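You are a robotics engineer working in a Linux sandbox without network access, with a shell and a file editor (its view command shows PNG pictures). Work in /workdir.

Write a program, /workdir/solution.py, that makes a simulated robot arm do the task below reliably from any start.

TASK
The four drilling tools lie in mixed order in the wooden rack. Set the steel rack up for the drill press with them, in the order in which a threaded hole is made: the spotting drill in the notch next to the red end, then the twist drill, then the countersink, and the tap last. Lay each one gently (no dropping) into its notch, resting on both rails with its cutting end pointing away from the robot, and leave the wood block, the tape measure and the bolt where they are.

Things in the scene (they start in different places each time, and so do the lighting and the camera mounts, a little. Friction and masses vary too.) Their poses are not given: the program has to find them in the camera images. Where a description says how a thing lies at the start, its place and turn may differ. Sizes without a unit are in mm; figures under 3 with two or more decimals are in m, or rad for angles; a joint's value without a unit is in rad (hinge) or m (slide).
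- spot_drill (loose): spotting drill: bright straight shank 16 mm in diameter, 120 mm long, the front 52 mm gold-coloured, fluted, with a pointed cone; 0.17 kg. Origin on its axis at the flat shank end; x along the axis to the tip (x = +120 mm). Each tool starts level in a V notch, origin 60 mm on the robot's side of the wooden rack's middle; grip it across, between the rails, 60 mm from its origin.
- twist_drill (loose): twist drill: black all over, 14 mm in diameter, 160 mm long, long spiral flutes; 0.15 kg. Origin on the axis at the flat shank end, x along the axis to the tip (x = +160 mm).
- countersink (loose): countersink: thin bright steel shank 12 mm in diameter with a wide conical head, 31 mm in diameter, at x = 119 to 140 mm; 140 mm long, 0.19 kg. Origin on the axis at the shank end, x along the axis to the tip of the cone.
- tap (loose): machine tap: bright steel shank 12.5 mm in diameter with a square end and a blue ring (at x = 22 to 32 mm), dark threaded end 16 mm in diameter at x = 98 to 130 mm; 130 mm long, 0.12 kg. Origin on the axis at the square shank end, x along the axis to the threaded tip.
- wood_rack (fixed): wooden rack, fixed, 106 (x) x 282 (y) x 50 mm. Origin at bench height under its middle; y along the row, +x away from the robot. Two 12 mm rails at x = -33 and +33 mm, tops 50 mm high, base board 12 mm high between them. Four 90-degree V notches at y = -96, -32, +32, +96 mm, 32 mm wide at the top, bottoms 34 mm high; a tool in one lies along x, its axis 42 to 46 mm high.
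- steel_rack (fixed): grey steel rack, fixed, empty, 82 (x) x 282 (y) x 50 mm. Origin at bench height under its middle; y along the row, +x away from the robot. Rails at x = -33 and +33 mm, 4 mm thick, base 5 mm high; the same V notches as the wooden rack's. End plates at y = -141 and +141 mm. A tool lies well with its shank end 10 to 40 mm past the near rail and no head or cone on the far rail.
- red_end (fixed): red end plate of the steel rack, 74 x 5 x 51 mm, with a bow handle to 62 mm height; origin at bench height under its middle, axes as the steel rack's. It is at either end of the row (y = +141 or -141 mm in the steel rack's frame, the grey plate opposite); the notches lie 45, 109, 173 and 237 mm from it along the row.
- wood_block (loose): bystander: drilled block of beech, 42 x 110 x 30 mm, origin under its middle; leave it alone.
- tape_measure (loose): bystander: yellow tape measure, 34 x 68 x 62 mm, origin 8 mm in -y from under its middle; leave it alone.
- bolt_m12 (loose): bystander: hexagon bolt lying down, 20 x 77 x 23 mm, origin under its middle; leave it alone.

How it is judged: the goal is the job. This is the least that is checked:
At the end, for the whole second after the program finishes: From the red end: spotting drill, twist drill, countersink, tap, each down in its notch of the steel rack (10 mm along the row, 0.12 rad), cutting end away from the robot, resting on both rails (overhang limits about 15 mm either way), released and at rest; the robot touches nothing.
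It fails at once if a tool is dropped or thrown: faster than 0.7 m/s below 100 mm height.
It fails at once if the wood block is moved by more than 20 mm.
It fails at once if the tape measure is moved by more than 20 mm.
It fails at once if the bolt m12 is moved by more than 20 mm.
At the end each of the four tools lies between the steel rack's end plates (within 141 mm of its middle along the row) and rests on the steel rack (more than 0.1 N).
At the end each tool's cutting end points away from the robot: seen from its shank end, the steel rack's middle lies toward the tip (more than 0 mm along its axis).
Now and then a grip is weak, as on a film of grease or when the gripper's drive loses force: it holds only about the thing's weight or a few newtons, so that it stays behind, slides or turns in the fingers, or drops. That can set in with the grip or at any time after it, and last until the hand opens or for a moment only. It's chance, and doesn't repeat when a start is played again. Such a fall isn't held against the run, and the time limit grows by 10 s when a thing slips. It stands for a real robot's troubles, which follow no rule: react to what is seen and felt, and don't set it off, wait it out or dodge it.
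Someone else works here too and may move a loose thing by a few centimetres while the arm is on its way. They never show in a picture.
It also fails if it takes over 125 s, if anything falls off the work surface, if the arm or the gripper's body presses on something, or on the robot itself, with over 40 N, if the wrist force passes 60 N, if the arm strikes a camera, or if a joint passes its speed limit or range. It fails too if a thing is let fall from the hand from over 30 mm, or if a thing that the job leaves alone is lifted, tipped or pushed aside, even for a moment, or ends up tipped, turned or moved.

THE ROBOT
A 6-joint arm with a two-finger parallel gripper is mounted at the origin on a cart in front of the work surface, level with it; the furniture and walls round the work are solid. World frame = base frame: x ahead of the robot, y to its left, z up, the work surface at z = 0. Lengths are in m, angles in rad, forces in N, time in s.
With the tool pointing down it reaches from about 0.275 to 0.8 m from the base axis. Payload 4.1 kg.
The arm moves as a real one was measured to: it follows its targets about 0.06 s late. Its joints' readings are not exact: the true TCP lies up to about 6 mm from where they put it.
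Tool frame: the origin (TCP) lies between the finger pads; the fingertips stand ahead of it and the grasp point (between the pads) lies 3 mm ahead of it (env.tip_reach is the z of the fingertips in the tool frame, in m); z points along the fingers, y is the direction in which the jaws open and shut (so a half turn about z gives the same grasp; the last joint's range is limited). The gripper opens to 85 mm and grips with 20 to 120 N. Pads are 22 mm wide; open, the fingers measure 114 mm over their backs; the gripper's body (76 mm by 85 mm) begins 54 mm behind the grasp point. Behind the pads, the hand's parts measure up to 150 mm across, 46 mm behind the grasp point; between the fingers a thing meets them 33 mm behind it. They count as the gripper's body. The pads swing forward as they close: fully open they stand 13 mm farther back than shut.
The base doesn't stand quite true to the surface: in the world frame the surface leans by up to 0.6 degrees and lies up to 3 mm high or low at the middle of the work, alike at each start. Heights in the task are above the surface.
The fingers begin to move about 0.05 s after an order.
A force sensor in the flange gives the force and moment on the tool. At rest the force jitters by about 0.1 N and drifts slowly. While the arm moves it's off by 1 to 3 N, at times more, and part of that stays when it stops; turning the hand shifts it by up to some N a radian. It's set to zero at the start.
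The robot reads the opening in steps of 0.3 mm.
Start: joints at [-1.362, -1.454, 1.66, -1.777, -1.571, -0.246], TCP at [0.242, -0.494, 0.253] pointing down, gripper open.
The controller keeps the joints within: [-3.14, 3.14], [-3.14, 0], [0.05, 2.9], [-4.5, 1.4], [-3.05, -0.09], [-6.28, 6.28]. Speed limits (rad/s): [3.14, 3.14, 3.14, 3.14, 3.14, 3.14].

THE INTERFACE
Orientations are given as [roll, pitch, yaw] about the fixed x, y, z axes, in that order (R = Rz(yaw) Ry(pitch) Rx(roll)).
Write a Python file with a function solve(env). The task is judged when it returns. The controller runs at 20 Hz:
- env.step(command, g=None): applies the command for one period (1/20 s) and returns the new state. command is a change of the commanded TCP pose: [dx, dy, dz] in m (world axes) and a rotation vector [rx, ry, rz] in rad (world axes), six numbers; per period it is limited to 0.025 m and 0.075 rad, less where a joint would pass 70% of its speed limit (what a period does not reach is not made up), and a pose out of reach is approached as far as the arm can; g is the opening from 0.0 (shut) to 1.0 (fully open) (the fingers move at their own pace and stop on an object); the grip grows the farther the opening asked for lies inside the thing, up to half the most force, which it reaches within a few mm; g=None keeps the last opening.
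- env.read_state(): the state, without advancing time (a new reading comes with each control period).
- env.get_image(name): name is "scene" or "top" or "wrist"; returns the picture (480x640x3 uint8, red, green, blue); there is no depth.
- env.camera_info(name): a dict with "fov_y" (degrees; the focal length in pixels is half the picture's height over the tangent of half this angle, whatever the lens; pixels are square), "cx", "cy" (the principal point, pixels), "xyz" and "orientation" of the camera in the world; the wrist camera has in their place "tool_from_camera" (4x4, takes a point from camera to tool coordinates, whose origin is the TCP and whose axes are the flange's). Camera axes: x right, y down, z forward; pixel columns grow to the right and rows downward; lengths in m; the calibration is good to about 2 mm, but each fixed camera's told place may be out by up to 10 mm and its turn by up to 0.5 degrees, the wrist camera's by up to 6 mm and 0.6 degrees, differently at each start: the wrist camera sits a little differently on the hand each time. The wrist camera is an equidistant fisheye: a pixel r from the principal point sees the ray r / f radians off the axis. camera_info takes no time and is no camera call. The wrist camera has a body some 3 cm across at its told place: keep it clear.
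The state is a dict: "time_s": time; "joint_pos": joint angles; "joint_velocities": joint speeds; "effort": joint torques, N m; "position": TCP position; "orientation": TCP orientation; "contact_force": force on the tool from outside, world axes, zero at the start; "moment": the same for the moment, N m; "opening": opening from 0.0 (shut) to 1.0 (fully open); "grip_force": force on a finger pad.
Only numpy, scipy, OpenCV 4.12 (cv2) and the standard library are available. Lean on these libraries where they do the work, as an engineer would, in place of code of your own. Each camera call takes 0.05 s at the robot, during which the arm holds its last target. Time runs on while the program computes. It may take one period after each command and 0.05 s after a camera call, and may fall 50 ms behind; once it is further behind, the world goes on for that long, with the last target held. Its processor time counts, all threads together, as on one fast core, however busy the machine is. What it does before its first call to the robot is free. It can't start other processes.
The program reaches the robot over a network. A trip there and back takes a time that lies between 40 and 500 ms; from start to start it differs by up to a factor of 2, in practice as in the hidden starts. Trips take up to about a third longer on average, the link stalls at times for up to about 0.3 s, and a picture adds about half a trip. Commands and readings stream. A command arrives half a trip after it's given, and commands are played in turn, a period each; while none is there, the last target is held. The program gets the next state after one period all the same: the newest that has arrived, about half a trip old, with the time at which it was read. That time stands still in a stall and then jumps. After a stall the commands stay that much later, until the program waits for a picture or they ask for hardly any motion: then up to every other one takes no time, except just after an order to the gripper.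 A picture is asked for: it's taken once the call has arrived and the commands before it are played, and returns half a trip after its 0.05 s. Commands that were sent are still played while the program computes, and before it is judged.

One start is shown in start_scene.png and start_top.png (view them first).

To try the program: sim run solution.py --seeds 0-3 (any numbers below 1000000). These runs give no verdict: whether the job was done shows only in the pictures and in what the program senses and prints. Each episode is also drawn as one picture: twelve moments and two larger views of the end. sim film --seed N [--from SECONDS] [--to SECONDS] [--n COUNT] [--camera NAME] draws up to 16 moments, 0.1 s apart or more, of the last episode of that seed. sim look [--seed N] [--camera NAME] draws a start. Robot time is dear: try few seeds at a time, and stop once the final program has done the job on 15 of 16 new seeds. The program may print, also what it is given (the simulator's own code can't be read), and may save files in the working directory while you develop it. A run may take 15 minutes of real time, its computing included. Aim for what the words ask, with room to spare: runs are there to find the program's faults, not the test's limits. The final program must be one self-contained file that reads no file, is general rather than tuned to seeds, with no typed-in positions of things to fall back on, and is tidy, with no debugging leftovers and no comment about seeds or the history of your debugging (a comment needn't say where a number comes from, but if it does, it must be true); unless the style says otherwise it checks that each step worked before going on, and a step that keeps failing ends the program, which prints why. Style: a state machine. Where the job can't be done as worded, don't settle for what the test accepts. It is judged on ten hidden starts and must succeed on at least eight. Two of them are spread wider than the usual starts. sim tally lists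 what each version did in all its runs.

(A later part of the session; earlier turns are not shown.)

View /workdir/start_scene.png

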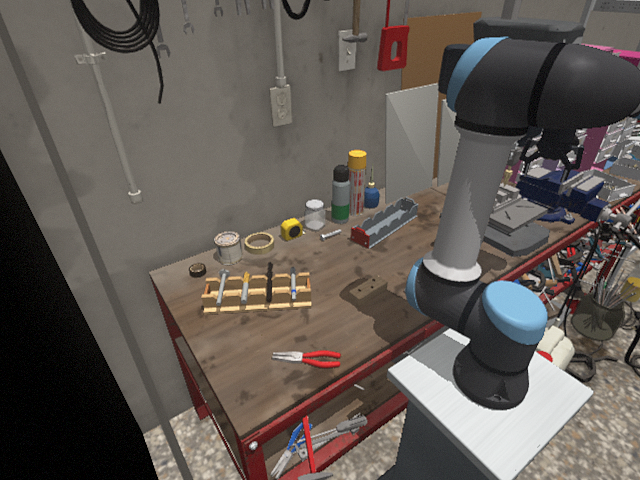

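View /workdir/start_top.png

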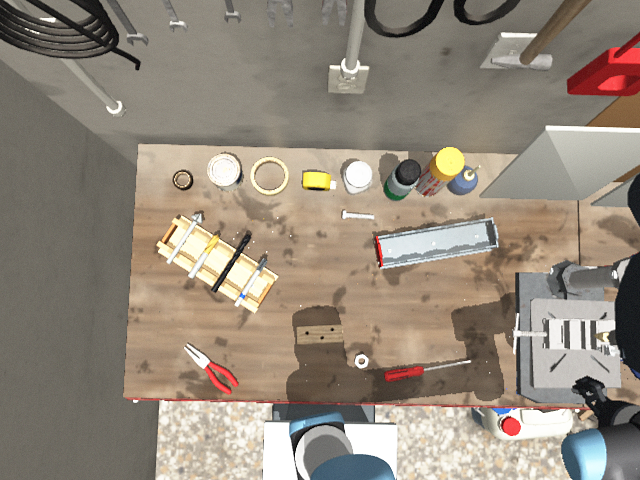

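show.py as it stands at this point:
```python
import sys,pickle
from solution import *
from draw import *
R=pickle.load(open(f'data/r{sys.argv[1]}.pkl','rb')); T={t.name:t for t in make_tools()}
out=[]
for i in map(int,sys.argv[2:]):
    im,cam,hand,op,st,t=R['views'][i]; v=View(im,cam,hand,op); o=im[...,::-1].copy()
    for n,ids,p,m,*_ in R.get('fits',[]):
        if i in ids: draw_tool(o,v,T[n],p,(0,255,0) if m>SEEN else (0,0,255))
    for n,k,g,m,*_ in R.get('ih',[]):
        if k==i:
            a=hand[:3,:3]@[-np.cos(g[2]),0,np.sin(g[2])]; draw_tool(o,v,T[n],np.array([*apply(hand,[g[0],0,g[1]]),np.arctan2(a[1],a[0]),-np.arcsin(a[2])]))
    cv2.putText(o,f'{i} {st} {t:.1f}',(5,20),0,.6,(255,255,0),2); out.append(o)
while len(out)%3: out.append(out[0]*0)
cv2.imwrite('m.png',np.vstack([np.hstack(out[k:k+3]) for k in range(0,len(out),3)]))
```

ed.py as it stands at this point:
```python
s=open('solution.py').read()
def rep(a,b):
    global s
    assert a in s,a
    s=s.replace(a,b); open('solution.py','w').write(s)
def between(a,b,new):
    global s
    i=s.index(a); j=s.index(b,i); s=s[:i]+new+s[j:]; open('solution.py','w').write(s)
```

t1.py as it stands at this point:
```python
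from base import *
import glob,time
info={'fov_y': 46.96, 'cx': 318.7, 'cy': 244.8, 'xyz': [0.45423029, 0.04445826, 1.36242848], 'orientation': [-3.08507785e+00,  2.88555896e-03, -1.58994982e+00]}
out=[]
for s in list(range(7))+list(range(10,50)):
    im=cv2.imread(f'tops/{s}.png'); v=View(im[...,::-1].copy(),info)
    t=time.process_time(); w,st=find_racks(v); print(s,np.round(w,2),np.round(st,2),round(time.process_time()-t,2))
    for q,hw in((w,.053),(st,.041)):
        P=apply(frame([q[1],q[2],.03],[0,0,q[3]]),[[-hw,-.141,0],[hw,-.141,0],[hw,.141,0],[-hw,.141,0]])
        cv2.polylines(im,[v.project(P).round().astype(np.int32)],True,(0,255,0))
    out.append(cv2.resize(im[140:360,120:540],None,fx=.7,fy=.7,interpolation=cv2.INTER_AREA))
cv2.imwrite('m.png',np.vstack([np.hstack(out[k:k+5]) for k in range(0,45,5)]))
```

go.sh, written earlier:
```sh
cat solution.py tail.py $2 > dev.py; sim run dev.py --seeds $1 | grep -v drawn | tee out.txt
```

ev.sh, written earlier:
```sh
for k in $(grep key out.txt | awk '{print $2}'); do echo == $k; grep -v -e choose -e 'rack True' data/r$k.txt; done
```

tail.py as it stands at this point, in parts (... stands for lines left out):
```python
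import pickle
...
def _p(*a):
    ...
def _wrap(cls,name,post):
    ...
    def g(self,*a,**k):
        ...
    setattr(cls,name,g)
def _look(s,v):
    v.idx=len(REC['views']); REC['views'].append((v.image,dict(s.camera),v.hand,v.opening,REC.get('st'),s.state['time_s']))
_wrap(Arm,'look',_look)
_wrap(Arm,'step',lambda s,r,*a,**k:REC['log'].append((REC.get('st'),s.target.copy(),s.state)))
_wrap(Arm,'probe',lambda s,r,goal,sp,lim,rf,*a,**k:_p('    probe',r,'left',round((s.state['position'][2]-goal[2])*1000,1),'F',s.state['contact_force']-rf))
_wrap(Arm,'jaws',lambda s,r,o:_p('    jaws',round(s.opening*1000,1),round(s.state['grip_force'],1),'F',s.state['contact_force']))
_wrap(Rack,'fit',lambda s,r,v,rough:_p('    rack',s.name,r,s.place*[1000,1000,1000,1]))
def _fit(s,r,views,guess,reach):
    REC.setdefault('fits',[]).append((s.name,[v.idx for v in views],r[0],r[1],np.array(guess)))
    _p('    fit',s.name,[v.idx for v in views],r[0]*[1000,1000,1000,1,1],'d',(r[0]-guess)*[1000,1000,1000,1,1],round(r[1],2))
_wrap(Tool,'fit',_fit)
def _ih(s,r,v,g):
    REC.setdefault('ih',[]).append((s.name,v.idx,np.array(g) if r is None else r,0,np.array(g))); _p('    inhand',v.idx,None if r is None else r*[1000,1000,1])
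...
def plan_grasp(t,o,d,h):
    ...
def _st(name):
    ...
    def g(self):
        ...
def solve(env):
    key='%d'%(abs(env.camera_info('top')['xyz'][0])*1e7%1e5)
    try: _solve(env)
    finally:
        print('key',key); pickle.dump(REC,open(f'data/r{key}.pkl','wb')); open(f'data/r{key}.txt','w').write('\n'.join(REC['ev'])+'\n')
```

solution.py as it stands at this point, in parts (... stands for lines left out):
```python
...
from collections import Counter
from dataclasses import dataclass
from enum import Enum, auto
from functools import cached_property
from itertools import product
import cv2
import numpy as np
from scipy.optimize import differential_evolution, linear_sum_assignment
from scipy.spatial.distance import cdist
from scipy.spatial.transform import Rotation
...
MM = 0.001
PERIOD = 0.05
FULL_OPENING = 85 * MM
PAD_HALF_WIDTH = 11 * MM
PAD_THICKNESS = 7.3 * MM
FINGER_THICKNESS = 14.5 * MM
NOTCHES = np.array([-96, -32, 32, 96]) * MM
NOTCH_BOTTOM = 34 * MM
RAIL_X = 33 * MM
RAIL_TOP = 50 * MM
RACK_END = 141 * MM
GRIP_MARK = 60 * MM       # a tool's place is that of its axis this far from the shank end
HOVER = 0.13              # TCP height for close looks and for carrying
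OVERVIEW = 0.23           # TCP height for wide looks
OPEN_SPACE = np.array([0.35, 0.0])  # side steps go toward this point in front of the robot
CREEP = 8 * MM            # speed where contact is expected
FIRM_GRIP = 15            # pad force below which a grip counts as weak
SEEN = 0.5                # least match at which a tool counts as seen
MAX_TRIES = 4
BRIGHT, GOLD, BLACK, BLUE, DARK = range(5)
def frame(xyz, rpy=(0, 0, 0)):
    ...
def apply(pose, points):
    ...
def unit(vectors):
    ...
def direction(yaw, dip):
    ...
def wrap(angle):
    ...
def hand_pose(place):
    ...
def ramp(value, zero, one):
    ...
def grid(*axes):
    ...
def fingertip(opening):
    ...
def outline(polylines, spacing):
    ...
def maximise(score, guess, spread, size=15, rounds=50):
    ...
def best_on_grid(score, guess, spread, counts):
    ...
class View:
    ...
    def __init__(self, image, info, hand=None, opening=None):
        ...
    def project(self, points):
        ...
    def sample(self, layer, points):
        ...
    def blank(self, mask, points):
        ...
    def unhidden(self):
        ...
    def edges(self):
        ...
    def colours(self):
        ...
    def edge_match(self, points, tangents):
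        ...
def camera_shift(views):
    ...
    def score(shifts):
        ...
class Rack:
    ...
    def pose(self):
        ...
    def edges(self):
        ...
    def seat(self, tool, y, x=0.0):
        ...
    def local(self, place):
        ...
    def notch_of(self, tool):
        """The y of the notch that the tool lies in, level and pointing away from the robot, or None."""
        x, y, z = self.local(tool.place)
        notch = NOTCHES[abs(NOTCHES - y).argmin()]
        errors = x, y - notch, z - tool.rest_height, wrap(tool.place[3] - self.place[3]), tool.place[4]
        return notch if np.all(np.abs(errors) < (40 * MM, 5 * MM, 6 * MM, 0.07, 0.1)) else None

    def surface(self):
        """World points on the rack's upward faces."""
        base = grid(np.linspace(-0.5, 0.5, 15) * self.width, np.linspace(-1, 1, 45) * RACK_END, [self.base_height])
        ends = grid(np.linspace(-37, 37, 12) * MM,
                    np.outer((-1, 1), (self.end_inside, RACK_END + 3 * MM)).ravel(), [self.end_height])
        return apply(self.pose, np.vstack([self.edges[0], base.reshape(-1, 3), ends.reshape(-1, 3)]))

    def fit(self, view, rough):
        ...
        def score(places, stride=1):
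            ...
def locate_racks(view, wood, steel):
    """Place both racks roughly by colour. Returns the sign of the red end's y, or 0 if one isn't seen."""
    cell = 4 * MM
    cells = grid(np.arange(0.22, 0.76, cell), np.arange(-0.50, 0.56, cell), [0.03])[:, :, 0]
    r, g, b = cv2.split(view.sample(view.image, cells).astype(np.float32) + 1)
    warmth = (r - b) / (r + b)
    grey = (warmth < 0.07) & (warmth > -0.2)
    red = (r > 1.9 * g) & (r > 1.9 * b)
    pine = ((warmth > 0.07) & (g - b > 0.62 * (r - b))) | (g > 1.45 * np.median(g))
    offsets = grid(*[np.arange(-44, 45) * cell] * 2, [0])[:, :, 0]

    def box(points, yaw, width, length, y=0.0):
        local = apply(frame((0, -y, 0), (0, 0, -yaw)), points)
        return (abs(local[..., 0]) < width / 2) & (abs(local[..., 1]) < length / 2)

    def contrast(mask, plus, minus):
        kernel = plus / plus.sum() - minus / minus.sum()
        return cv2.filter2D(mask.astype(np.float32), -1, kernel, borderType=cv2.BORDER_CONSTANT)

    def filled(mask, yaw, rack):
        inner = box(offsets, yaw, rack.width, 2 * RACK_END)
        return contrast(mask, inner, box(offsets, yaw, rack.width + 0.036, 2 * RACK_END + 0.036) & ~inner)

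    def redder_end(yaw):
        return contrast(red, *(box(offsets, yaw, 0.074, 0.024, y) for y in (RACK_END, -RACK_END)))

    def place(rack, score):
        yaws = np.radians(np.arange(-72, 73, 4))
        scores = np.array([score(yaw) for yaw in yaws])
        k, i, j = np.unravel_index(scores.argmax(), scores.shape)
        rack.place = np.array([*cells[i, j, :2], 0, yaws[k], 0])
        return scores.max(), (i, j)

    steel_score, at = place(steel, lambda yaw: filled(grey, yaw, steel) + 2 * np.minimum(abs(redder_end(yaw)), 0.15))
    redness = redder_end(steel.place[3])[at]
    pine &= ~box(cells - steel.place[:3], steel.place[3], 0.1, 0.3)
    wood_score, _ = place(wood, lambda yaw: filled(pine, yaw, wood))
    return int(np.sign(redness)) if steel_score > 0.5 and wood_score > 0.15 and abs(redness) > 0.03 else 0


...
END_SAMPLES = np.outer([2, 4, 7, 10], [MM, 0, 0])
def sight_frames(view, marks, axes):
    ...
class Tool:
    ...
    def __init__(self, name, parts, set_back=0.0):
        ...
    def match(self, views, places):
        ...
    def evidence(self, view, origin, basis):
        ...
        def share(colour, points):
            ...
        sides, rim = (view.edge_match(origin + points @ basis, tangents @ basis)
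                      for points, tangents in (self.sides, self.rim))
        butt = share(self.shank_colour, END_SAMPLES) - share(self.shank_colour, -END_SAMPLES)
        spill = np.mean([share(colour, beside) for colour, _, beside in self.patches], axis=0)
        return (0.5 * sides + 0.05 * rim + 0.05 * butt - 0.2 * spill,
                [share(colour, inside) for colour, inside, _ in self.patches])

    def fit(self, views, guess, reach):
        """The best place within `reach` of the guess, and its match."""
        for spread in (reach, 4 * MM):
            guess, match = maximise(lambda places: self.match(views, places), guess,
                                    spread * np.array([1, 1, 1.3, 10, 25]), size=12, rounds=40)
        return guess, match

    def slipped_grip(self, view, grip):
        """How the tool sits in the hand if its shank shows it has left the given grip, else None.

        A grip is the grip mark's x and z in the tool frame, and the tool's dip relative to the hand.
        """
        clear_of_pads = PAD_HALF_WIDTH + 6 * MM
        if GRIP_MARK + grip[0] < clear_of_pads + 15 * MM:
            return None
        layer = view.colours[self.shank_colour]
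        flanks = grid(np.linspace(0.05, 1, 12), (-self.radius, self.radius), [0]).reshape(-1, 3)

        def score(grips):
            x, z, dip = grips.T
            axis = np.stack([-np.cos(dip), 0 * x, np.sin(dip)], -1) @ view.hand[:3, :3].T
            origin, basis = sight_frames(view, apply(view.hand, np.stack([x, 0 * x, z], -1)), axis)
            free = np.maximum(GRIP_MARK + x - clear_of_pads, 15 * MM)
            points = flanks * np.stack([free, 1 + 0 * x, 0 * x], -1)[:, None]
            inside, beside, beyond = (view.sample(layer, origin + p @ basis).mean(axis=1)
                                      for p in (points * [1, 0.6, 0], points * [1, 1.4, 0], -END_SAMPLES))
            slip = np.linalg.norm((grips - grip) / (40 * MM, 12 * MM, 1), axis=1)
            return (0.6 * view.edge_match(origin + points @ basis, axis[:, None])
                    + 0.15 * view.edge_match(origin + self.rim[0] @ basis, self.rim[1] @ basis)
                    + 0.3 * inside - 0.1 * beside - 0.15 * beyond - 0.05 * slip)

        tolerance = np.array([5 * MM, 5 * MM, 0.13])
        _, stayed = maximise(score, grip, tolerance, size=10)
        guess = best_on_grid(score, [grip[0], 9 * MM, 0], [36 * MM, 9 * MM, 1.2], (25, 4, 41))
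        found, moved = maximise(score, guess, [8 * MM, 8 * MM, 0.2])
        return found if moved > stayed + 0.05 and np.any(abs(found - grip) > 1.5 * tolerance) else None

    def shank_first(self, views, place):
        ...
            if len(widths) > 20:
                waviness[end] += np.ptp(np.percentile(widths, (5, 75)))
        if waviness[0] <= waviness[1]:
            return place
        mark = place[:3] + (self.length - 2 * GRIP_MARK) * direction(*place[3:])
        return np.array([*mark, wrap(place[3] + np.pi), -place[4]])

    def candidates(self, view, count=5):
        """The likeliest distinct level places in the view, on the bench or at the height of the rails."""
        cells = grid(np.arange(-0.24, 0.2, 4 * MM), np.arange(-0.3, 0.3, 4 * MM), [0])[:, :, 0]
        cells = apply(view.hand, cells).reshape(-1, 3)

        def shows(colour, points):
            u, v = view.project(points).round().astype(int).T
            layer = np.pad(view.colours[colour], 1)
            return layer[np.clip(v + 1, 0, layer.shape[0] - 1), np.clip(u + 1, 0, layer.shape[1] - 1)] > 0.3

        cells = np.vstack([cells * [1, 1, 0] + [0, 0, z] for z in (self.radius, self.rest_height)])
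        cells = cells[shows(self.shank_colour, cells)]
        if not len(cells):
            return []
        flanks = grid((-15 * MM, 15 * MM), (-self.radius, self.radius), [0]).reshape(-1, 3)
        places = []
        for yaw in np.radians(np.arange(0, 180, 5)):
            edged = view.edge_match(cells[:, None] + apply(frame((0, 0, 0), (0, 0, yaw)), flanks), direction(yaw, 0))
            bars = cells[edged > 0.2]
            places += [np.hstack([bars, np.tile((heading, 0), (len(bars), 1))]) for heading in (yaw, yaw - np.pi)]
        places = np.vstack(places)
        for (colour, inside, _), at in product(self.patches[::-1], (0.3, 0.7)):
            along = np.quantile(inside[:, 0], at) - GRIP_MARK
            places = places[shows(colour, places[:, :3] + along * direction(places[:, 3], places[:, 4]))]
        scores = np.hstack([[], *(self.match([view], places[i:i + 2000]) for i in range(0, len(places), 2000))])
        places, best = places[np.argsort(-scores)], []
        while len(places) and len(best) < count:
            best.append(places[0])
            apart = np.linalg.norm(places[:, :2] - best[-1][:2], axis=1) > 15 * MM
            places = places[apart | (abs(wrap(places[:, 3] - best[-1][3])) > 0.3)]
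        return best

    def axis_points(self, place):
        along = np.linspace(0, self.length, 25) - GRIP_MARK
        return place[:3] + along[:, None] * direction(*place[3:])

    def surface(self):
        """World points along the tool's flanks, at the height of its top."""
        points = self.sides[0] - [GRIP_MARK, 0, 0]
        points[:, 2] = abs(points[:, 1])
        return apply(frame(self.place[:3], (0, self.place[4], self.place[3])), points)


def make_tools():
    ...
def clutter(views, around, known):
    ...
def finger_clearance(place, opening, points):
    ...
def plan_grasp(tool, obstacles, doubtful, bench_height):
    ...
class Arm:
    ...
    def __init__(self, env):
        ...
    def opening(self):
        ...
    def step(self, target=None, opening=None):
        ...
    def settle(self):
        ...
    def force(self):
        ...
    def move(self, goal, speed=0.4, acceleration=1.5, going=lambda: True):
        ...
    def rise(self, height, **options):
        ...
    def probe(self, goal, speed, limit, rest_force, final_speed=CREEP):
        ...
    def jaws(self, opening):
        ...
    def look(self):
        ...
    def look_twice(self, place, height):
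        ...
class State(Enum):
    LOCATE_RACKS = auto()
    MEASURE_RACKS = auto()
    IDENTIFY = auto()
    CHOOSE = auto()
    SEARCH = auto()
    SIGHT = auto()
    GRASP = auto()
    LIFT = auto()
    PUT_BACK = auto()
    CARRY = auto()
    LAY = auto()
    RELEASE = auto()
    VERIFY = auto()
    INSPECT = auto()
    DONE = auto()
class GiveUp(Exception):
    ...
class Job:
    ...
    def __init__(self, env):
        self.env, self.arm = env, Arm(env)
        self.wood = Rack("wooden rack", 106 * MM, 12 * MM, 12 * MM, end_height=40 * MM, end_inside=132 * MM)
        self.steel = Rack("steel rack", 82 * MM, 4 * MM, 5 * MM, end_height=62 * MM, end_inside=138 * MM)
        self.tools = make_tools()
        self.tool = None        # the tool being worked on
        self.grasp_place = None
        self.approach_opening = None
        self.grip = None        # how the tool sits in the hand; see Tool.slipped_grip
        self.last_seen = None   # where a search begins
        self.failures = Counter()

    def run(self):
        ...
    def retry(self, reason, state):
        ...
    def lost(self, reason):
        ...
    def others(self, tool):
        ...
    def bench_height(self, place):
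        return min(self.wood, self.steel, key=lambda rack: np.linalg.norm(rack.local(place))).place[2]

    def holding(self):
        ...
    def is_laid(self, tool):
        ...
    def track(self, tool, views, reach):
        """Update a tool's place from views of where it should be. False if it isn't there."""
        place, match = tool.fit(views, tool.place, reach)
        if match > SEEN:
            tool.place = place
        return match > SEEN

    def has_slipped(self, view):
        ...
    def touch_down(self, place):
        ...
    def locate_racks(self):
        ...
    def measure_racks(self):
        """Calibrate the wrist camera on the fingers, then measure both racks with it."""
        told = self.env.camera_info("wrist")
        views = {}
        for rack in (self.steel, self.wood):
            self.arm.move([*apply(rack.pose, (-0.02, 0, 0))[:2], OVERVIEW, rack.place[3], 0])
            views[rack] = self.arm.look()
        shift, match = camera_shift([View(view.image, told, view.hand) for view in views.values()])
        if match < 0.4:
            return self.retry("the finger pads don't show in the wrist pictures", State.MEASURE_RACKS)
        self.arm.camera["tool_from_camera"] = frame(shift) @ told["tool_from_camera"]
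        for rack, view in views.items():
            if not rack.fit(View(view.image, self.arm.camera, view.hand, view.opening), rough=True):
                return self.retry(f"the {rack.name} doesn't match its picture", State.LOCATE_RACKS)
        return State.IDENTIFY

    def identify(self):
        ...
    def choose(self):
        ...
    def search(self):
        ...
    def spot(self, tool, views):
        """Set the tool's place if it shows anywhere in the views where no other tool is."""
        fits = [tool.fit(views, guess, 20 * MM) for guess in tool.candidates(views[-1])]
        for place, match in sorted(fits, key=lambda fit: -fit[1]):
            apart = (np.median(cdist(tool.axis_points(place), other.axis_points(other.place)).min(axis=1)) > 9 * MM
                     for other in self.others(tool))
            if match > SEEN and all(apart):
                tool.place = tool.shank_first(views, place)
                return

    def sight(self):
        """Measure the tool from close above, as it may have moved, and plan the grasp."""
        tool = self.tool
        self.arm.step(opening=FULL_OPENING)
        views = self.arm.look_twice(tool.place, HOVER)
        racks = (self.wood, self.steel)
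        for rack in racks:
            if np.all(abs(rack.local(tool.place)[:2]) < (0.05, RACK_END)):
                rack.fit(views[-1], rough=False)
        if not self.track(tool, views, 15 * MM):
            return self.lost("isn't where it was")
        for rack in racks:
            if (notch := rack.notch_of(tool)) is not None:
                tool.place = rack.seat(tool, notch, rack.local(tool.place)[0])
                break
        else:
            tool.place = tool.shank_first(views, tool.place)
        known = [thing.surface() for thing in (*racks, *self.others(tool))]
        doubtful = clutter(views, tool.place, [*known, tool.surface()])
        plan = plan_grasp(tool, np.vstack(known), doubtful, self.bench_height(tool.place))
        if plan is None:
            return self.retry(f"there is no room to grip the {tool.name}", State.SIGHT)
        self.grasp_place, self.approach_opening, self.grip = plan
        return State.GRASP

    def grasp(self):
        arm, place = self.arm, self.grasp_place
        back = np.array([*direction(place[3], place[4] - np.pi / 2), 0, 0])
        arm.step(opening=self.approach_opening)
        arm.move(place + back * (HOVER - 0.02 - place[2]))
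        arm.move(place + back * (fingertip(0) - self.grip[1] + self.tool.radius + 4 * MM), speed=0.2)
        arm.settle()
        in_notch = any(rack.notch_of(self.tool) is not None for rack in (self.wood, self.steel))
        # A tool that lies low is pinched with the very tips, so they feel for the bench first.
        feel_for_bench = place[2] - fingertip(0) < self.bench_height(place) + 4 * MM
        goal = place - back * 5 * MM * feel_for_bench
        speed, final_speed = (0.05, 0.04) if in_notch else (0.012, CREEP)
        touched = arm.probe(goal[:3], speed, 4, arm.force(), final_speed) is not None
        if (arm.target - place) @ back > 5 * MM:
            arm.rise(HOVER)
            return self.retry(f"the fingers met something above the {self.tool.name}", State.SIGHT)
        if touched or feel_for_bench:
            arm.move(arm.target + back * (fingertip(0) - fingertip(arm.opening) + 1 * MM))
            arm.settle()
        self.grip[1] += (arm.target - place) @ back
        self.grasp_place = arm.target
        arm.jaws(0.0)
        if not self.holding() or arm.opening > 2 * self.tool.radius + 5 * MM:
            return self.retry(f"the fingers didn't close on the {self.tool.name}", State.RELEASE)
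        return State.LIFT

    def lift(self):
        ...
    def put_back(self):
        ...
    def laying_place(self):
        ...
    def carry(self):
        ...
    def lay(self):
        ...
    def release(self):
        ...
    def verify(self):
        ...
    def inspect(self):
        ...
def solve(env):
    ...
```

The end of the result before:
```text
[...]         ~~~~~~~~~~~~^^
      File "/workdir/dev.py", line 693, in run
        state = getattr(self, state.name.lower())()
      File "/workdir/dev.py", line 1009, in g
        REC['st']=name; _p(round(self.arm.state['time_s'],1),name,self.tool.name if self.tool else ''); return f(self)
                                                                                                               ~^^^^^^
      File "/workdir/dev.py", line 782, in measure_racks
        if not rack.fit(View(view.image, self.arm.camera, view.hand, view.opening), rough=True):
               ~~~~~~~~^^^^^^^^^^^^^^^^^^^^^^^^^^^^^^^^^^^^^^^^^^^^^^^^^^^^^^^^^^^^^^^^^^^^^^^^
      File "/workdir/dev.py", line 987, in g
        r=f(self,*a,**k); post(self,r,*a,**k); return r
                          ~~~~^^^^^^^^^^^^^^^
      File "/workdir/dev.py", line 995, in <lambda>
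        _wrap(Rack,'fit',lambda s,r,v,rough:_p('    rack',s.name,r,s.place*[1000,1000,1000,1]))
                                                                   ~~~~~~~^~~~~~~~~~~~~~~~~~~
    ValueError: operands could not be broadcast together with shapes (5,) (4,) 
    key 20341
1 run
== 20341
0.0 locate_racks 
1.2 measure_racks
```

```bash
cd /workdir; sed -i 's/s.place\*\[1000,1000,1000,1\]/s.place*[1000,1000,1000,1,1]/' tail.py; sh go.sh 106 inj.py; sh ev.sh | grep -v -e 'probe None' -e inhand | cut -c1-170
```

```text
seed 106: ran (67.6 s, 5.5 s of it while the program computed)
  peaks (forces smoothed over 0.04 s; joint_speed as a share of its limit): {'wrist_N': 10.65, 'joint_speed': 0.68}
  printed:
    4.9 s: the wooden rack doesn't match its picture; going to LOCATE_RACKS
    11.1 s: the wooden rack doesn't match its picture; going to LOCATE_RACKS
    16.5 s: the wooden rack doesn't match its picture; going to LOCATE_RACKS
    inject countersink 0.9 55.3
    55.9 s: the countersink fell from the hand; going to SEARCH
    61.5 s: there is no room to grip the countersink; going to SIGHT
    63.1 s: there is no room to grip the countersink; going to SIGHT
    64.5 s: there is no room to grip the countersink; going to SIGHT
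    Stopped: there is no room to grip the countersink (4 times).
    key 20341
1 run
== 20341
0.0 locate_racks 
1.2 measure_racks 
    rack wooden rack False [712.    16.     0.    -0.07   0.  ]
!! the wooden rack doesn't match its picture
4.9 locate_racks 
7.3 measure_racks 
    rack wooden rack False [ 352.    -116.       0.       1.257    0.   ]
!! the wooden rack doesn't match its picture
11.1 locate_racks 
12.8 measure_racks 
    rack wooden rack False [ 296.    -192.       0.      -0.209    0.   ]
!! the wooden rack doesn't match its picture
16.5 locate_racks 
18.2 measure_racks 
21.6 identify 
22.9 sight spotting drill
    fit spotting drill [9, 10] [ 498.73  -131.449   37.48     0.331   -0.027] d [-0.2    0.711 -1.627  0.    -0.027] 0.78
    plan 0 (array([ 498.775, -131.582,   42.323,    0.33 ,    0.   ]), 0.038, array([0., 3., 0.]))
24.5 grasp spotting drill
    jaws 14.2 58.3 F [0.493 2.549 4.024]
26.8 lift spotting drill
27.5 carry spotting drill
29.9 lay spotting drill
    probe [-0.547  0.627  2.749] left 3.8 F [-2.297  0.396  8.541]
32.8 release spotting drill
    jaws 29.7 0.0 F [ 1.72  -4.246  0.684]
33.6 verify spotting drill
    fit spotting drill [14, 15] [461.925 122.079  37.705  -0.385  -0.068] d [-0.101  0.351 -2.687 -0.01  -0.068] 0.63
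35.0 sight twist drill
    fit twist drill [16, 17] [ 519.303 -192.231   36.054    0.33    -0.027] d [-0.391  0.469 -1.719 -0.001 -0.027] 0.67
    plan 0 (array([ 519.327, -192.303,   40.755,    0.33 ,    0.   ]), 0.036, array([-0.,  3.,  0.]))
37.1 grasp twist drill
    jaws 12.1 58.3 F [-0.429  2.965  5.425]
39.5 lift twist drill
40.2 carry twist drill
43.1 lay twist drill
    probe [-2.35  -3.004  5.12 ] left 5.0 F [-3.878 -4.768  7.671]
    probe [-0.156  1.292  3.411] left 4.8 F [-3.243  0.19  10.746]
46.3 release twist drill
    jaws 27.7 0.0 F [ 1.899 -4.118  0.696]
47.1 verify twist drill
    fit twist drill [21, 22] [484.311 181.574  39.154  -0.379  -0.029] d [-0.432 -0.802  0.634 -0.005 -0.029] 0.77
48.4 sight countersink
    fit countersink [23, 24] [477.898 -70.65   35.553   0.328  -0.066] d [-0.271  0.975 -0.645 -0.002 -0.066] 0.91
    plan 0 (array([477.94 , -70.772,  40.188,   0.332,   0.   ]), 0.034, array([0., 3., 0.]))
50.4 grasp countersink
    jaws 10.1 58.4 F [0.241 2.827 4.841]
52.7 lift countersink
53.3 carry countersink
!! the countersink fell from the hand
55.9 search countersink
    fit countersink [27, 28] [476.223 253.017  13.235   1.197  -0.37 ] d [-2.99  -1.343  7.235  0.062 -0.37 ] 0.64
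    fit countersink [27, 28] [504.825 323.252 -17.441  -1.962  -0.384] d [  1.62    4.889 -23.441   0.045  -0.384] 0.75
    fit countersink [27, 28] [510.396 249.232 -17.507  -0.376   0.003] d [  3.183   2.868 -23.507  -0.027   0.003] 0.62
    fit countersink [27, 28] [480.508 263.819  14.737  -1.947  -0.361] d [  1.297  -2.541 -27.748  -0.027  -0.361] 0.62
    fit countersink [27, 28] [510.331 249.151 -17.156  -0.378  -0.001] d [-16.884  10.785 -23.156  -0.029  -0.001] 0.62
57.8 sight countersink
    fit countersink [29, 30] [497.985 313.123   1.26   -1.993  -0.852] d [ -6.84  -10.129  18.701  -0.03   -0.467] 0.62
    plan 0 None
!! there is no room to grip the countersink
61.5 sight countersink
    fit countersink [31, 32] [498.339 313.51    1.559  -1.985  -0.795] d [0.354 0.387 0.299 0.008 0.057] 0.6
    plan 0 None
!! there is no room to grip the countersink
63.1 sight countersink
    fit countersink [33, 34] [498.24  313.439   2.158  -1.988  -0.801] d [-0.099 -0.071  0.599 -0.004 -0.006] 0.6
    plan 0 None
!! there is no room to grip the countersink
64.5 sight countersink
    fit countersink [35, 36] [498.126 312.916   1.125  -1.985  -0.791] d [-0.114 -0.523 -1.034  0.004  0.01 ] 0.6
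    plan 0 None
```

```bash
cd /workdir; python3 show.py 20341 27 28 30; p=$(sim look --seed 106 --camera top | sed 's/picture: //'); mv $p tops/106.png; python3 - <<'E'
import pickle,cv2,numpy as np
R=pickle.load(open('data/r20341.pkl','rb'))
m=cv2.imread('m.png')
cv2.imwrite('m.png',np.vstack([m,np.hstack([cv2.imread('tops/106.png'),R['views'][28][0][...,::-1],R['views'][30][0][...,::-1]])]))
E
```

View /workdir/m.png

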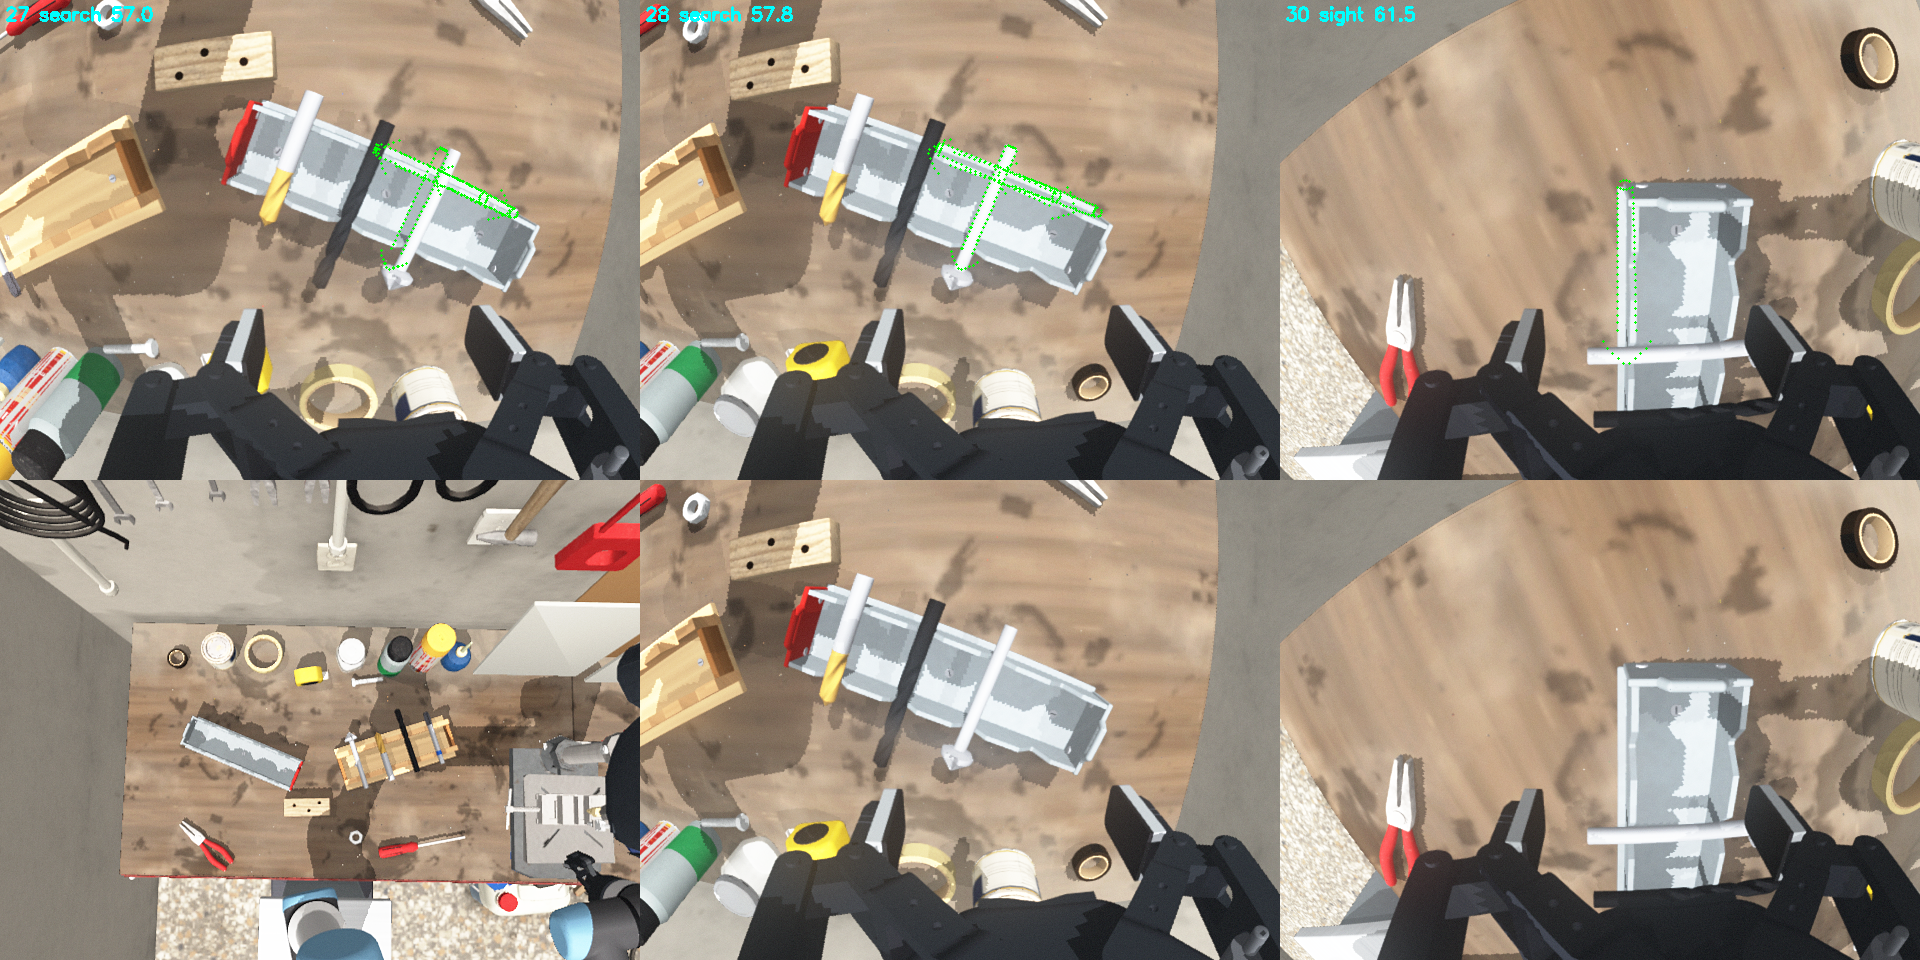

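```bash
cd /workdir; for s in $(seq 200 299); do p=$(sim look --seed $s --camera top | sed 's/picture: //'); mv $p tops/$s.png; done
python3 - <<'E'
from ed import *
rep("    pine = ((warmth > 0.07) & (g - b > 0.62 * (r - b))) | (g > 1.45 * np.median(g))\n",
'''    # Pine is yellower than the bench, or paler where it is overexposed.
    pine = np.maximum(ramp(g - b - np.median(g - b), 8, 24), 0.7 * ramp(g, 205, 240))
''')
rep("    pine &= ~box(","    pine *= ~box(")
rep("scores = np.array([score(yaw) for yaw in yaws])","scores = np.array([score(yaw) for yaw in yaws]) * (abs(cells[..., 0] - 0.49) < 0.19)")
E
cat > t1.py <<'E'
import solution,re
src=open('solution.py').read().replace("    return int(np.sign(redness)) if","    return steel_score,wood_score,redness\n    return int(np.sign(redness)) if"); exec(src)
import glob,time,os
from multiprocessing import Pool
info={'fov_y': 46.96, 'cx': 318.7, 'cy': 244.8, 'xyz': [0.45423029, 0.04445826, 1.36242848], 'orientation': [-3.08507785e+00,  2.88555896e-03, -1.58994982e+00]}
def f(p):
    im=cv2.imread(p); v=View(im[...,::-1].copy(),info)
    w=Rack('w',.106,.012,.012,.05,.125);st=Rack('s',.082,.004,.005,.062,.138)
    r=locate_racks(v,w,st)
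    for q in(w,st):
        hw=q.width/2;P=apply(q.pose,[[-hw,-.141,.03],[hw,-.141,.03],[hw,.141,.03],[-hw,.141,.03]])
        cv2.polylines(im,[v.project(P).round().astype(np.int32)],True,(0,255,0))
    o=cv2.resize(im[130:370,110:550],None,fx=.8,fy=.8,interpolation=cv2.INTER_AREA); cv2.putText(o,'%s %.2f'%(p[5:-4],r[1]),(3,15),0,.5,(255,255,0),1)
    return r,o,w.place,st.place
R=Pool(4).map(f,glob.glob('tops/*.png')); R.sort(key=lambda r:r[0][1])
np.set_printoptions(precision=2,suppress=True)
print(np.percentile(np.abs([r[0] for r in R]),[0,5,50,100],axis=0))
for k in(2,3): print(np.percentile([r[k] for r in R],[0,5,95,100],axis=0))
out=[r[1] for r in R]
cv2.imwrite('m.png',np.vstack([np.hstack(out[k:k+5]) for k in range(0,25,5)]))
E
python3 t1.py
```

View /workdir/m.png

```text
[[1.19 0.58 0.18]
 [1.2  0.61 0.23]
 [1.22 0.66 0.36]
 [1.26 0.78 0.67]]
[[ 0.4  -0.27  0.   -0.84  0.  ]
 [ 0.43 -0.24  0.   -0.6   0.  ]
 [ 0.55  0.32  0.    0.42  0.  ]
 [ 0.58  0.35  0.    0.77  0.  ]]
[[ 0.35 -0.28  0.   -0.42  0.  ]
 [ 0.4  -0.24  0.   -0.35  0.  ]
 [ 0.57  0.32  0.    0.35  0.  ]
 [ 0.58  0.36  0.    0.42  0.  ]]
```

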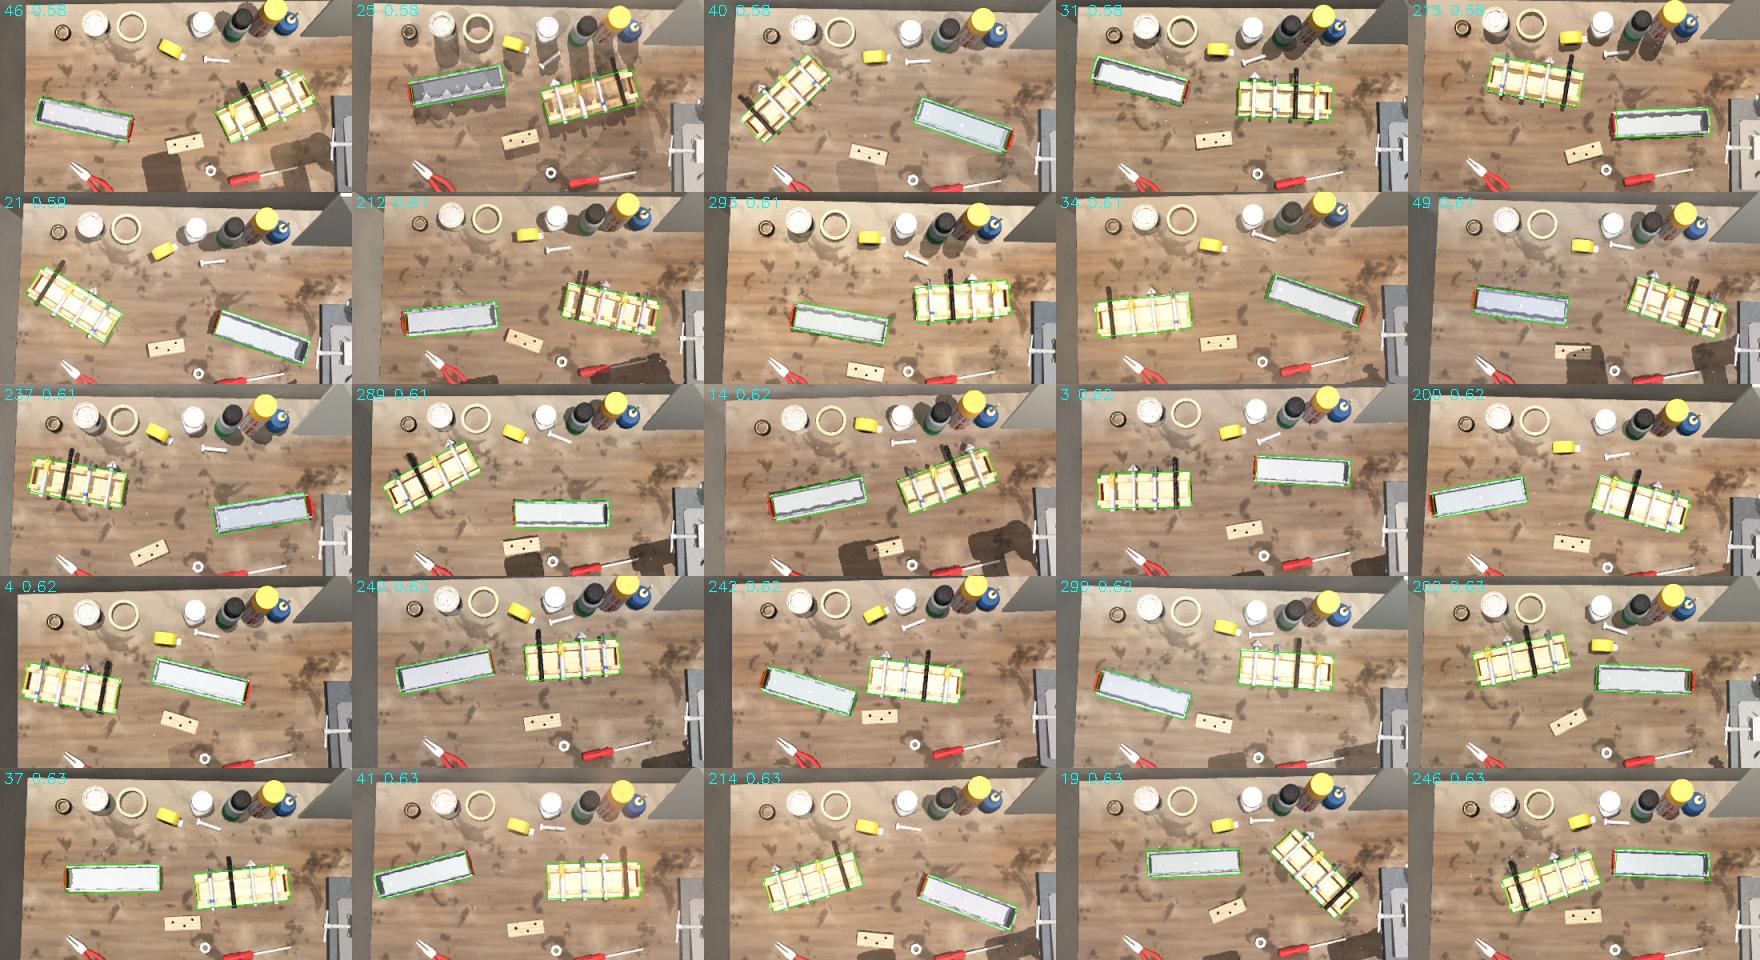

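```bash
cd /workdir; python3 - <<'E'
from ed import *
rep("wood_score > 0.15","wood_score > 0.3")
rep('''    def surface(self):
        """World points on the rack's''','''    def height_over(self, points):
        """How far world points lie above the rack, or above the bench beside it."""
        x, y, z = np.moveaxis(apply(np.linalg.inv(self.pose), points), -1, 0)
        rail = np.minimum(RAIL_TOP, NOTCH_BOTTOM + abs(y[..., None] - NOTCHES).min(axis=-1))
        return z - np.select(
            [(abs(x) > self.width / 2) | (abs(y) > RACK_END), abs(abs(x) - RAIL_X) < self.rail_thickness / 2 + MM],
            [0, rail], self.base_height)

    def surface(self):
        """World points on the rack's''')
between("    def fit(self, views","    def slipped_grip",'''    def likelihood(self, views, racks, places):
        """The match, less a penalty for places where the tool would be sunk in the bench or a rack."""
        points = self.axis_points(places)
        nearest = np.argmin([np.linalg.norm(points - rack.place[:3], axis=-1) for rack in racks], axis=0)
        lowest = np.choose(nearest, [rack.height_over(points) for rack in racks]).min(axis=1)
        return self.match(views, places) - 0.4 * ramp(self.radius - lowest, 5 * MM, 12 * MM)

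    def fit(self, views, racks, guess, reach):
        """The likeliest place within `reach` of the guess, and its likelihood."""
        for spread in (reach, 4 * MM):
            guess, match = maximise(lambda places: self.likelihood(views, racks, places), guess,
                                    spread * np.array([1, 1, 1.3, 10, 25]), size=12, rounds=40)
        return guess, match

''')
between("    def candidates","    def surface(self):\n        \"\"\"World points along",'''    def bars(self, view):
        """Level places, at a few heights, where the view shows a bar of this tool's width and colours."""
        def shows(colour, points):
            u, v = view.project(points).round().astype(int).T
            layer = np.pad(view.colours[colour], 1)
            return layer[np.clip(v + 1, 0, layer.shape[0] - 1), np.clip(u + 1, 0, layer.shape[1] - 1)] > 0.3

        x, y = view.hand[:2, 3]
        cells = grid(x + np.arange(-0.2, 0.22, 4 * MM), y + np.arange(-0.3, 0.3, 4 * MM), (0.005, 0.04)).reshape(-1, 3)
        cells = cells[shows(self.shank_colour, cells)]
        flanks = grid((-15 * MM, 15 * MM), (-self.radius, self.radius), [0]).reshape(-1, 3)
        places = [np.empty((0, 5))]
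        for yaw in np.radians(np.arange(0, 180, 5)) if len(cells) else ():
            edged = view.edge_match(cells[:, None] + apply(frame((0, 0, 0), (0, 0, yaw)), flanks), direction(yaw, 0))
            marks = cells[edged > 0.2]
            places += [np.hstack([marks, np.tile((heading, 0), (len(marks), 1))]) for heading in (yaw, yaw - np.pi)]
        places = np.vstack(places)
        for colour, inside, _ in self.patches[::-1]:
            along = np.quantile(inside[:, 0], 0.4) - GRIP_MARK
            places = places[shows(colour, places[:, :3] + along * direction(places[:, 3], places[:, 4]))]
        return places

    def candidates(self, views, racks):
        """A few distinct places where the tool may lie: bars of the last view, given depth by all views."""
        view, camera = views[-1], views[-1].pose[:3, 3]
        bars = self.bars(view)
        scores = np.hstack([[], *(self.match([view], bars[i:i + 2000]) for i in range(0, len(bars), 2000))])
        ends = self.axis_points(bars[np.argsort(-scores)])[:, [0, -1]]
        heights = grid(*[np.arange(-5, 90, 9) * MM] * 2).reshape(-1, 2, 1)
        found = []
        while len(ends) and len(found) < 16:
            rays = ends[0] - camera
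            butt, tip = np.swapaxes(camera + rays * (heights - camera[2]) / rays[:, 2:], 0, 1)
            axis = unit(tip - butt)
            places = np.column_stack([(butt + tip) / 2 + (GRIP_MARK - self.length / 2) * axis,
                                      np.arctan2(axis[:, 1], axis[:, 0]), -np.arcsin(axis[:, 2])])
            likelihoods = self.likelihood(views, racks, places)
            found.append((likelihoods.max(), places[likelihoods.argmax()]))
            pixels = view.project(ends)
            ends = ends[abs(pixels - pixels[0]).max(axis=(1, 2)) > 12]
        return [place for _, place in sorted(found, key=lambda item: -item[0])[:4]]

    def axis_points(self, places):
        along = np.linspace(0, self.length, 28)[:, None] - GRIP_MARK
        return places[..., None, :3] + along * direction(places[..., 3], places[..., 4])[..., None, :]

''')
rep("tool.fit(views, tool.place, reach)","tool.fit(views, self.racks, tool.place, reach)")
rep("tool.fit(views, guess, 20 * MM) for guess in tool.candidates(views[-1])","tool.fit(views, self.racks, guess, 12 * MM) for guess in tool.candidates(views, self.racks)")
rep("        self.tools = make_tools()","        self.racks = (self.steel, self.wood)\n        self.tools = make_tools()")
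rep("        racks = (self.wood, self.steel)\n","")
rep("for rack in racks:\n            if np.all","for rack in self.racks:\n            if np.all")
rep("for rack in racks:\n            if (notch","for rack in self.racks:\n            if (notch")
rep("(*racks, *self","(*self.racks, *self")
rep("for rack in (self.wood, self.steel))","for rack in self.racks)")
rep("for rack in (self.steel, self.wood):","for rack in self.racks:")
rep("min(self.wood, self.steel, key","min(self.racks, key")
E
sed -i 's/def _fit(s,r,views,guess/def _fit(s,r,views,racks,guess/' tail.py
cat > lib.py <<'E'
import pickle,sys,time
from solution import *
np.set_printoptions(precision=2,suppress=True,linewidth=200)
def load(key):
    R=pickle.load(open(f'data/r{key}.pkl','rb'))
    racks=(Rack('steel rack',.082,.004,.005,.062,.138),Rack('wooden rack',.106,.012,.012,.04,.132))
    for r in racks:
        p=[np.array(l.split('[')[1].strip(']').split(),float) for l in R['ev'] if r.name+' True' in l][-1]; p[:3]/=1e3; r.place=np.append(p,0)[:5]
    return R,racks,[View(*v[:4]) for v in R['views']]
E
cat > t12.py <<'E'
from lib import *
from multiprocessing import Pool
def f(a):
    key,ids=a; R,racks,V=load(key); views=[V[i] for i in ids]; o=[]
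    for T in make_tools():
        t=time.process_time(); F=sorted([T.fit(views,racks,g,.012) for g in T.candidates(views,racks)],key=lambda f:-f[1])
        o.append(f'{key} {T.name[:5]} {time.process_time()-t:.1f}s '+' | '.join(f'{(racks[0].local(p)*1e3).round()} {wrap(p[3]-racks[0].place[3]):.1f} {p[4]:.1f} ={m:.2f}' for p,m in F))
    return '\n'.join(o)
for r in Pool(4).map(f,[(20341,(27,28))]+[(k,(-2,-1)) for k in (45510,39598,12415,8349,50022,54171,28486)]+[(8349,(8,9))]): print(r)
E
python3 t12.py
```

```text
20341 spott 1.3s [  2. -97.  50.] -0.0 0.1 =0.69 | [  1. -97.  51.] -0.0 0.1 =0.69 | [  2. -97.  50.] -0.0 0.1 =0.69 | [  1. -97.  51.] -0.0 0.1 =0.69
20341 twist 1.2s [ 38. -33.  43.] -3.1 -0.0 =0.70 | [  1. -33.  44.] 0.0 -0.0 =0.70 | [  2. -33.  43.] 0.0 0.0 =0.67 | [  4. -33.  43.] 0.0 0.0 =0.65
20341 count 1.8s [-2. 31. 43.] -0.0 -0.0 =0.76 | [-2. 31. 43.] -0.0 -0.0 =0.76 | [-2. 30. 45.] -0.0 0.0 =0.75 | [-35.  34.  51.] 1.6 -0.0 =0.61
20341 tap 0.3s 
45510 spott 1.4s [ -2. -97.  46.] -0.0 0.1 =0.75 | [ -2. -97.  46.] -0.0 0.1 =0.75 | [ -2. -97.  45.] -0.0 0.1 =0.75 | [ -2. -97.  46.] -0.0 0.0 =0.75
45510 twist 1.4s [ -2. -33.  45.] 0.0 -0.0 =0.82 | [ 35. -32.  43.] -3.1 -0.0 =0.78 | [ 35. -32.  43.] -3.1 -0.0 =0.78 | [ 35. -32.  44.] -3.1 -0.0 =0.78
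45510 count 2.4s [-3. 32. 42.] -0.0 -0.1 =0.75 | [-3. 32. 43.] -0.0 -0.1 =0.75 | [31. 92. 52.] -0.1 -0.1 =0.61 | [ 116. -291.    1.] 1.1 -0.0 =0.58
45510 tap 1.5s [-2. 94. 47.] 0.0 0.0 =0.74 | [-2. 94. 47.] 0.0 0.0 =0.74 | [163.  60.  29.] 0.3 0.2 =0.35 | [156.  26.  49.] -0.7 0.2 =0.33
39598 spott 1.8s [ -0. -97.  42.] -0.0 0.0 =0.67 | [ -2. -97.  42.] 0.0 -0.0 =0.67 | [  0. -97.  42.] -0.0 0.0 =0.67 | [  0. -98.  41.] -0.0 0.0 =0.67
39598 twist 1.1s [ -1. -33.  40.] 0.0 0.0 =0.84 | [ 39. -33.  40.] -3.1 -0.0 =0.81 | [ 38. -33.  41.] -3.1 -0.0 =0.81 | [ 49. -33.  36.] 3.1 -0.1 =0.74
39598 count 1.7s [-2. 32. 42.] 0.0 -0.1 =0.81 | [-1. 32. 42.] 0.0 -0.1 =0.81 | [-2. 32. 42.] 0.0 -0.1 =0.81 | [-140. -198.   14.] -0.0 -0.1 =0.54
39598 tap 1.5s [ 0. 96. 44.] 0.0 0.0 =0.75 | [ 0. 96. 44.] 0.0 0.0 =0.75 | [-41.  59.  54.] -1.5 0.2 =0.46 | [-41.  61.  61.] -1.6 0.7 =0.37
12415 spott 1.4s [-1. 96. 48.] 0.0 -0.0 =0.77 | [-1. 95. 48.] 0.0 0.0 =0.77 | [-1. 95. 49.] 0.0 -0.0 =0.77 | [ 4. 94. 53.] 0.1 0.2 =0.63
12415 twist 1.1s [-1. 33. 44.] 0.0 -0.0 =0.87 | [-1. 33. 44.] 0.0 -0.0 =0.87 | [-1. 33. 44.] 0.0 -0.0 =0.87 | [37. 33. 44.] -3.1 0.0 =0.86
12415 count 2.1s [ -2. -31.  42.] -0.0 -0.1 =0.77 | [ -2. -31.  42.] -0.0 -0.0 =0.77 | [ -3. -31.  46.] -0.0 0.0 =0.75 | [ 169. -360.   45.] -1.0 -0.2 =0.74
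12415 tap 1.7s [ -0. -95.  42.] -0.0 0.0 =0.72 | [ -0. -95.  42.] -0.0 0.0 =0.72 | [ -1. -95.  43.] -0.0 0.0 =0.72 | [ -5. -93.  51.] -0.1 0.2 =0.58
8349 spott 1.3s [-2. 97. 45.] -0.0 -0.0 =0.57 | [-2. 97. 46.] -0.0 -0.0 =0.57 | [-2. 96. 46.] -0.0 -0.0 =0.57 | [-0. 95. 50.] 0.0 0.1 =0.53
8349 twist 1.0s [-1. 32. 43.] 0.0 -0.0 =0.77 | [-1. 32. 43.] 0.0 -0.0 =0.77 | [37. 33. 42.] -3.1 -0.0 =0.77 | [36. 33. 43.] -3.1 -0.0 =0.77
8349 count 1.6s [ -2. -32.  41.] 0.0 -0.1 =0.76 | [ -2. -32.  40.] 0.0 -0.1 =0.76 | [ 25. -94.  48.] 3.0 -0.4 =0.61 | [ 25. -94.  48.] 3.0 -0.4 =0.61
8349 tap 2.0s [ -0. -96.  41.] -0.0 0.0 =0.78 | [ -0. -96.  42.] -0.0 0.0 =0.78 | [-42. -59.  54.] 1.5 0.2 =0.45 | [-43. -48.  61.] 1.5 0.2 =0.44
50022 spott 1.3s [-0. 95. 48.] 0.0 0.0 =0.71 | [-0. 95. 48.] 0.0 -0.0 =0.71 | [-0. 95. 49.] 0.0 0.0 =0.71 | [-0. 95. 49.] 0.0 0.0 =0.71
50022 twist 1.2s [-1. 32. 43.] 0.0 -0.0 =0.86 | [-1. 32. 43.] 0.0 -0.0 =0.86 | [38. 32. 43.] -3.1 -0.0 =0.85 | [38. 32. 43.] -3.1 -0.0 =0.85
50022 count 1.6s [ -0. -32.  41.] 0.0 -0.1 =0.77 | [ -0. -32.  42.] 0.0 -0.0 =0.77 | [-99. 159.  51.] -1.7 -0.5 =0.68 | [ 29. -96.  43.] 3.0 -0.4 =0.59
50022 tap 2.0s [  0. -96.  42.] -0.0 0.0 =0.74 | [  0. -96.  42.] -0.0 0.0 =0.74 | [-44. -51.  81.] 1.5 0.4 =0.43 | [-39. -59.  41.] 1.5 0.1 =0.42
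54171 spott 1.2s [ -0. -96.  44.] 0.0 0.0 =0.74 | [ -0. -96.  44.] 0.0 0.0 =0.74 | [ -0. -96.  45.] 0.0 0.0 =0.74 | [ -0. -96.  44.] -0.0 0.0 =0.74
54171 twist 1.5s [ -2. -32.  44.] 0.0 -0.0 =0.79 | [ -4. -32.  43.] 0.0 0.1 =0.78 | [ 37. -32.  43.] -3.1 -0.0 =0.74 | [ 34. -32.  44.] -3.1 -0.0 =0.74
54171 count 1.6s [-3. 31. 44.] -0.0 -0.1 =0.74 | [-3. 32. 43.] -0.0 -0.1 =0.74 | [10. 31. 45.] 0.1 0.2 =0.65 | [30. 96. 48.] -3.0 -0.4 =0.63
54171 tap 1.8s [ 0. 96. 44.] 0.0 0.0 =0.80 | [ 0. 96. 44.] 0.0 0.0 =0.80 | [-0. 96. 45.] 0.0 0.0 =0.80 | [-20.  73.  60.] -1.0 -0.6 =0.36
28486 spott 1.6s [-0. 95. 48.] 0.0 -0.0 =0.79 | [-0. 95. 48.] 0.0 -0.0 =0.79 | [-0. 95. 47.] 0.0 -0.0 =0.79 | [ 0. 95. 47.] 0.0 -0.0 =0.78
28486 twist 1.3s [-1. 33. 43.] 0.0 -0.0 =0.87 | [-1. 33. 43.] 0.0 -0.0 =0.87 | [35. 33. 42.] -3.1 0.0 =0.82 | [35. 33. 42.] -3.1 -0.0 =0.82
28486 count 2.5s [ -2. -32.  41.] -0.0 -0.0 =0.80 | [ -2. -32.  41.] -0.0 -0.0 =0.80 | [ -2. -32.  41.] -0.0 -0.1 =0.80 | [ -57. -286.    0.] 1.8 -0.0 =0.54
28486 tap 1.9s [ -1. -96.  44.] 0.0 -0.0 =0.70 | [ -1. -96.  44.] -0.0 -0.0 =0.70 | [-41. -65.  51.] 1.5 0.2 =0.43 | [-42. -64.  59.] 1.5 0.1 =0.43
8349 spott 1.8s [-1. 96. 44.] 0.0 -0.0 =0.58 | [-1. 96. 44.] 0.0 -0.0 =0.58 | [-1. 96. 44.] 0.0 -0.0 =0.58 | [-1. 96. 45.] 0.0 -0.0 =0.58
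8349 twist 0.0s 
8349 count 2.4s [-42.  11.  52.] 1.5 0.3 =0.69 | [ 21. 329.  58.] 0.4 0.2 =0.68 | [-40. -47.  44.] 1.5 0.2 =0.67 | [-39. -21.  39.] 1.5 0.1 =0.65
8349 tap 0.3s
```

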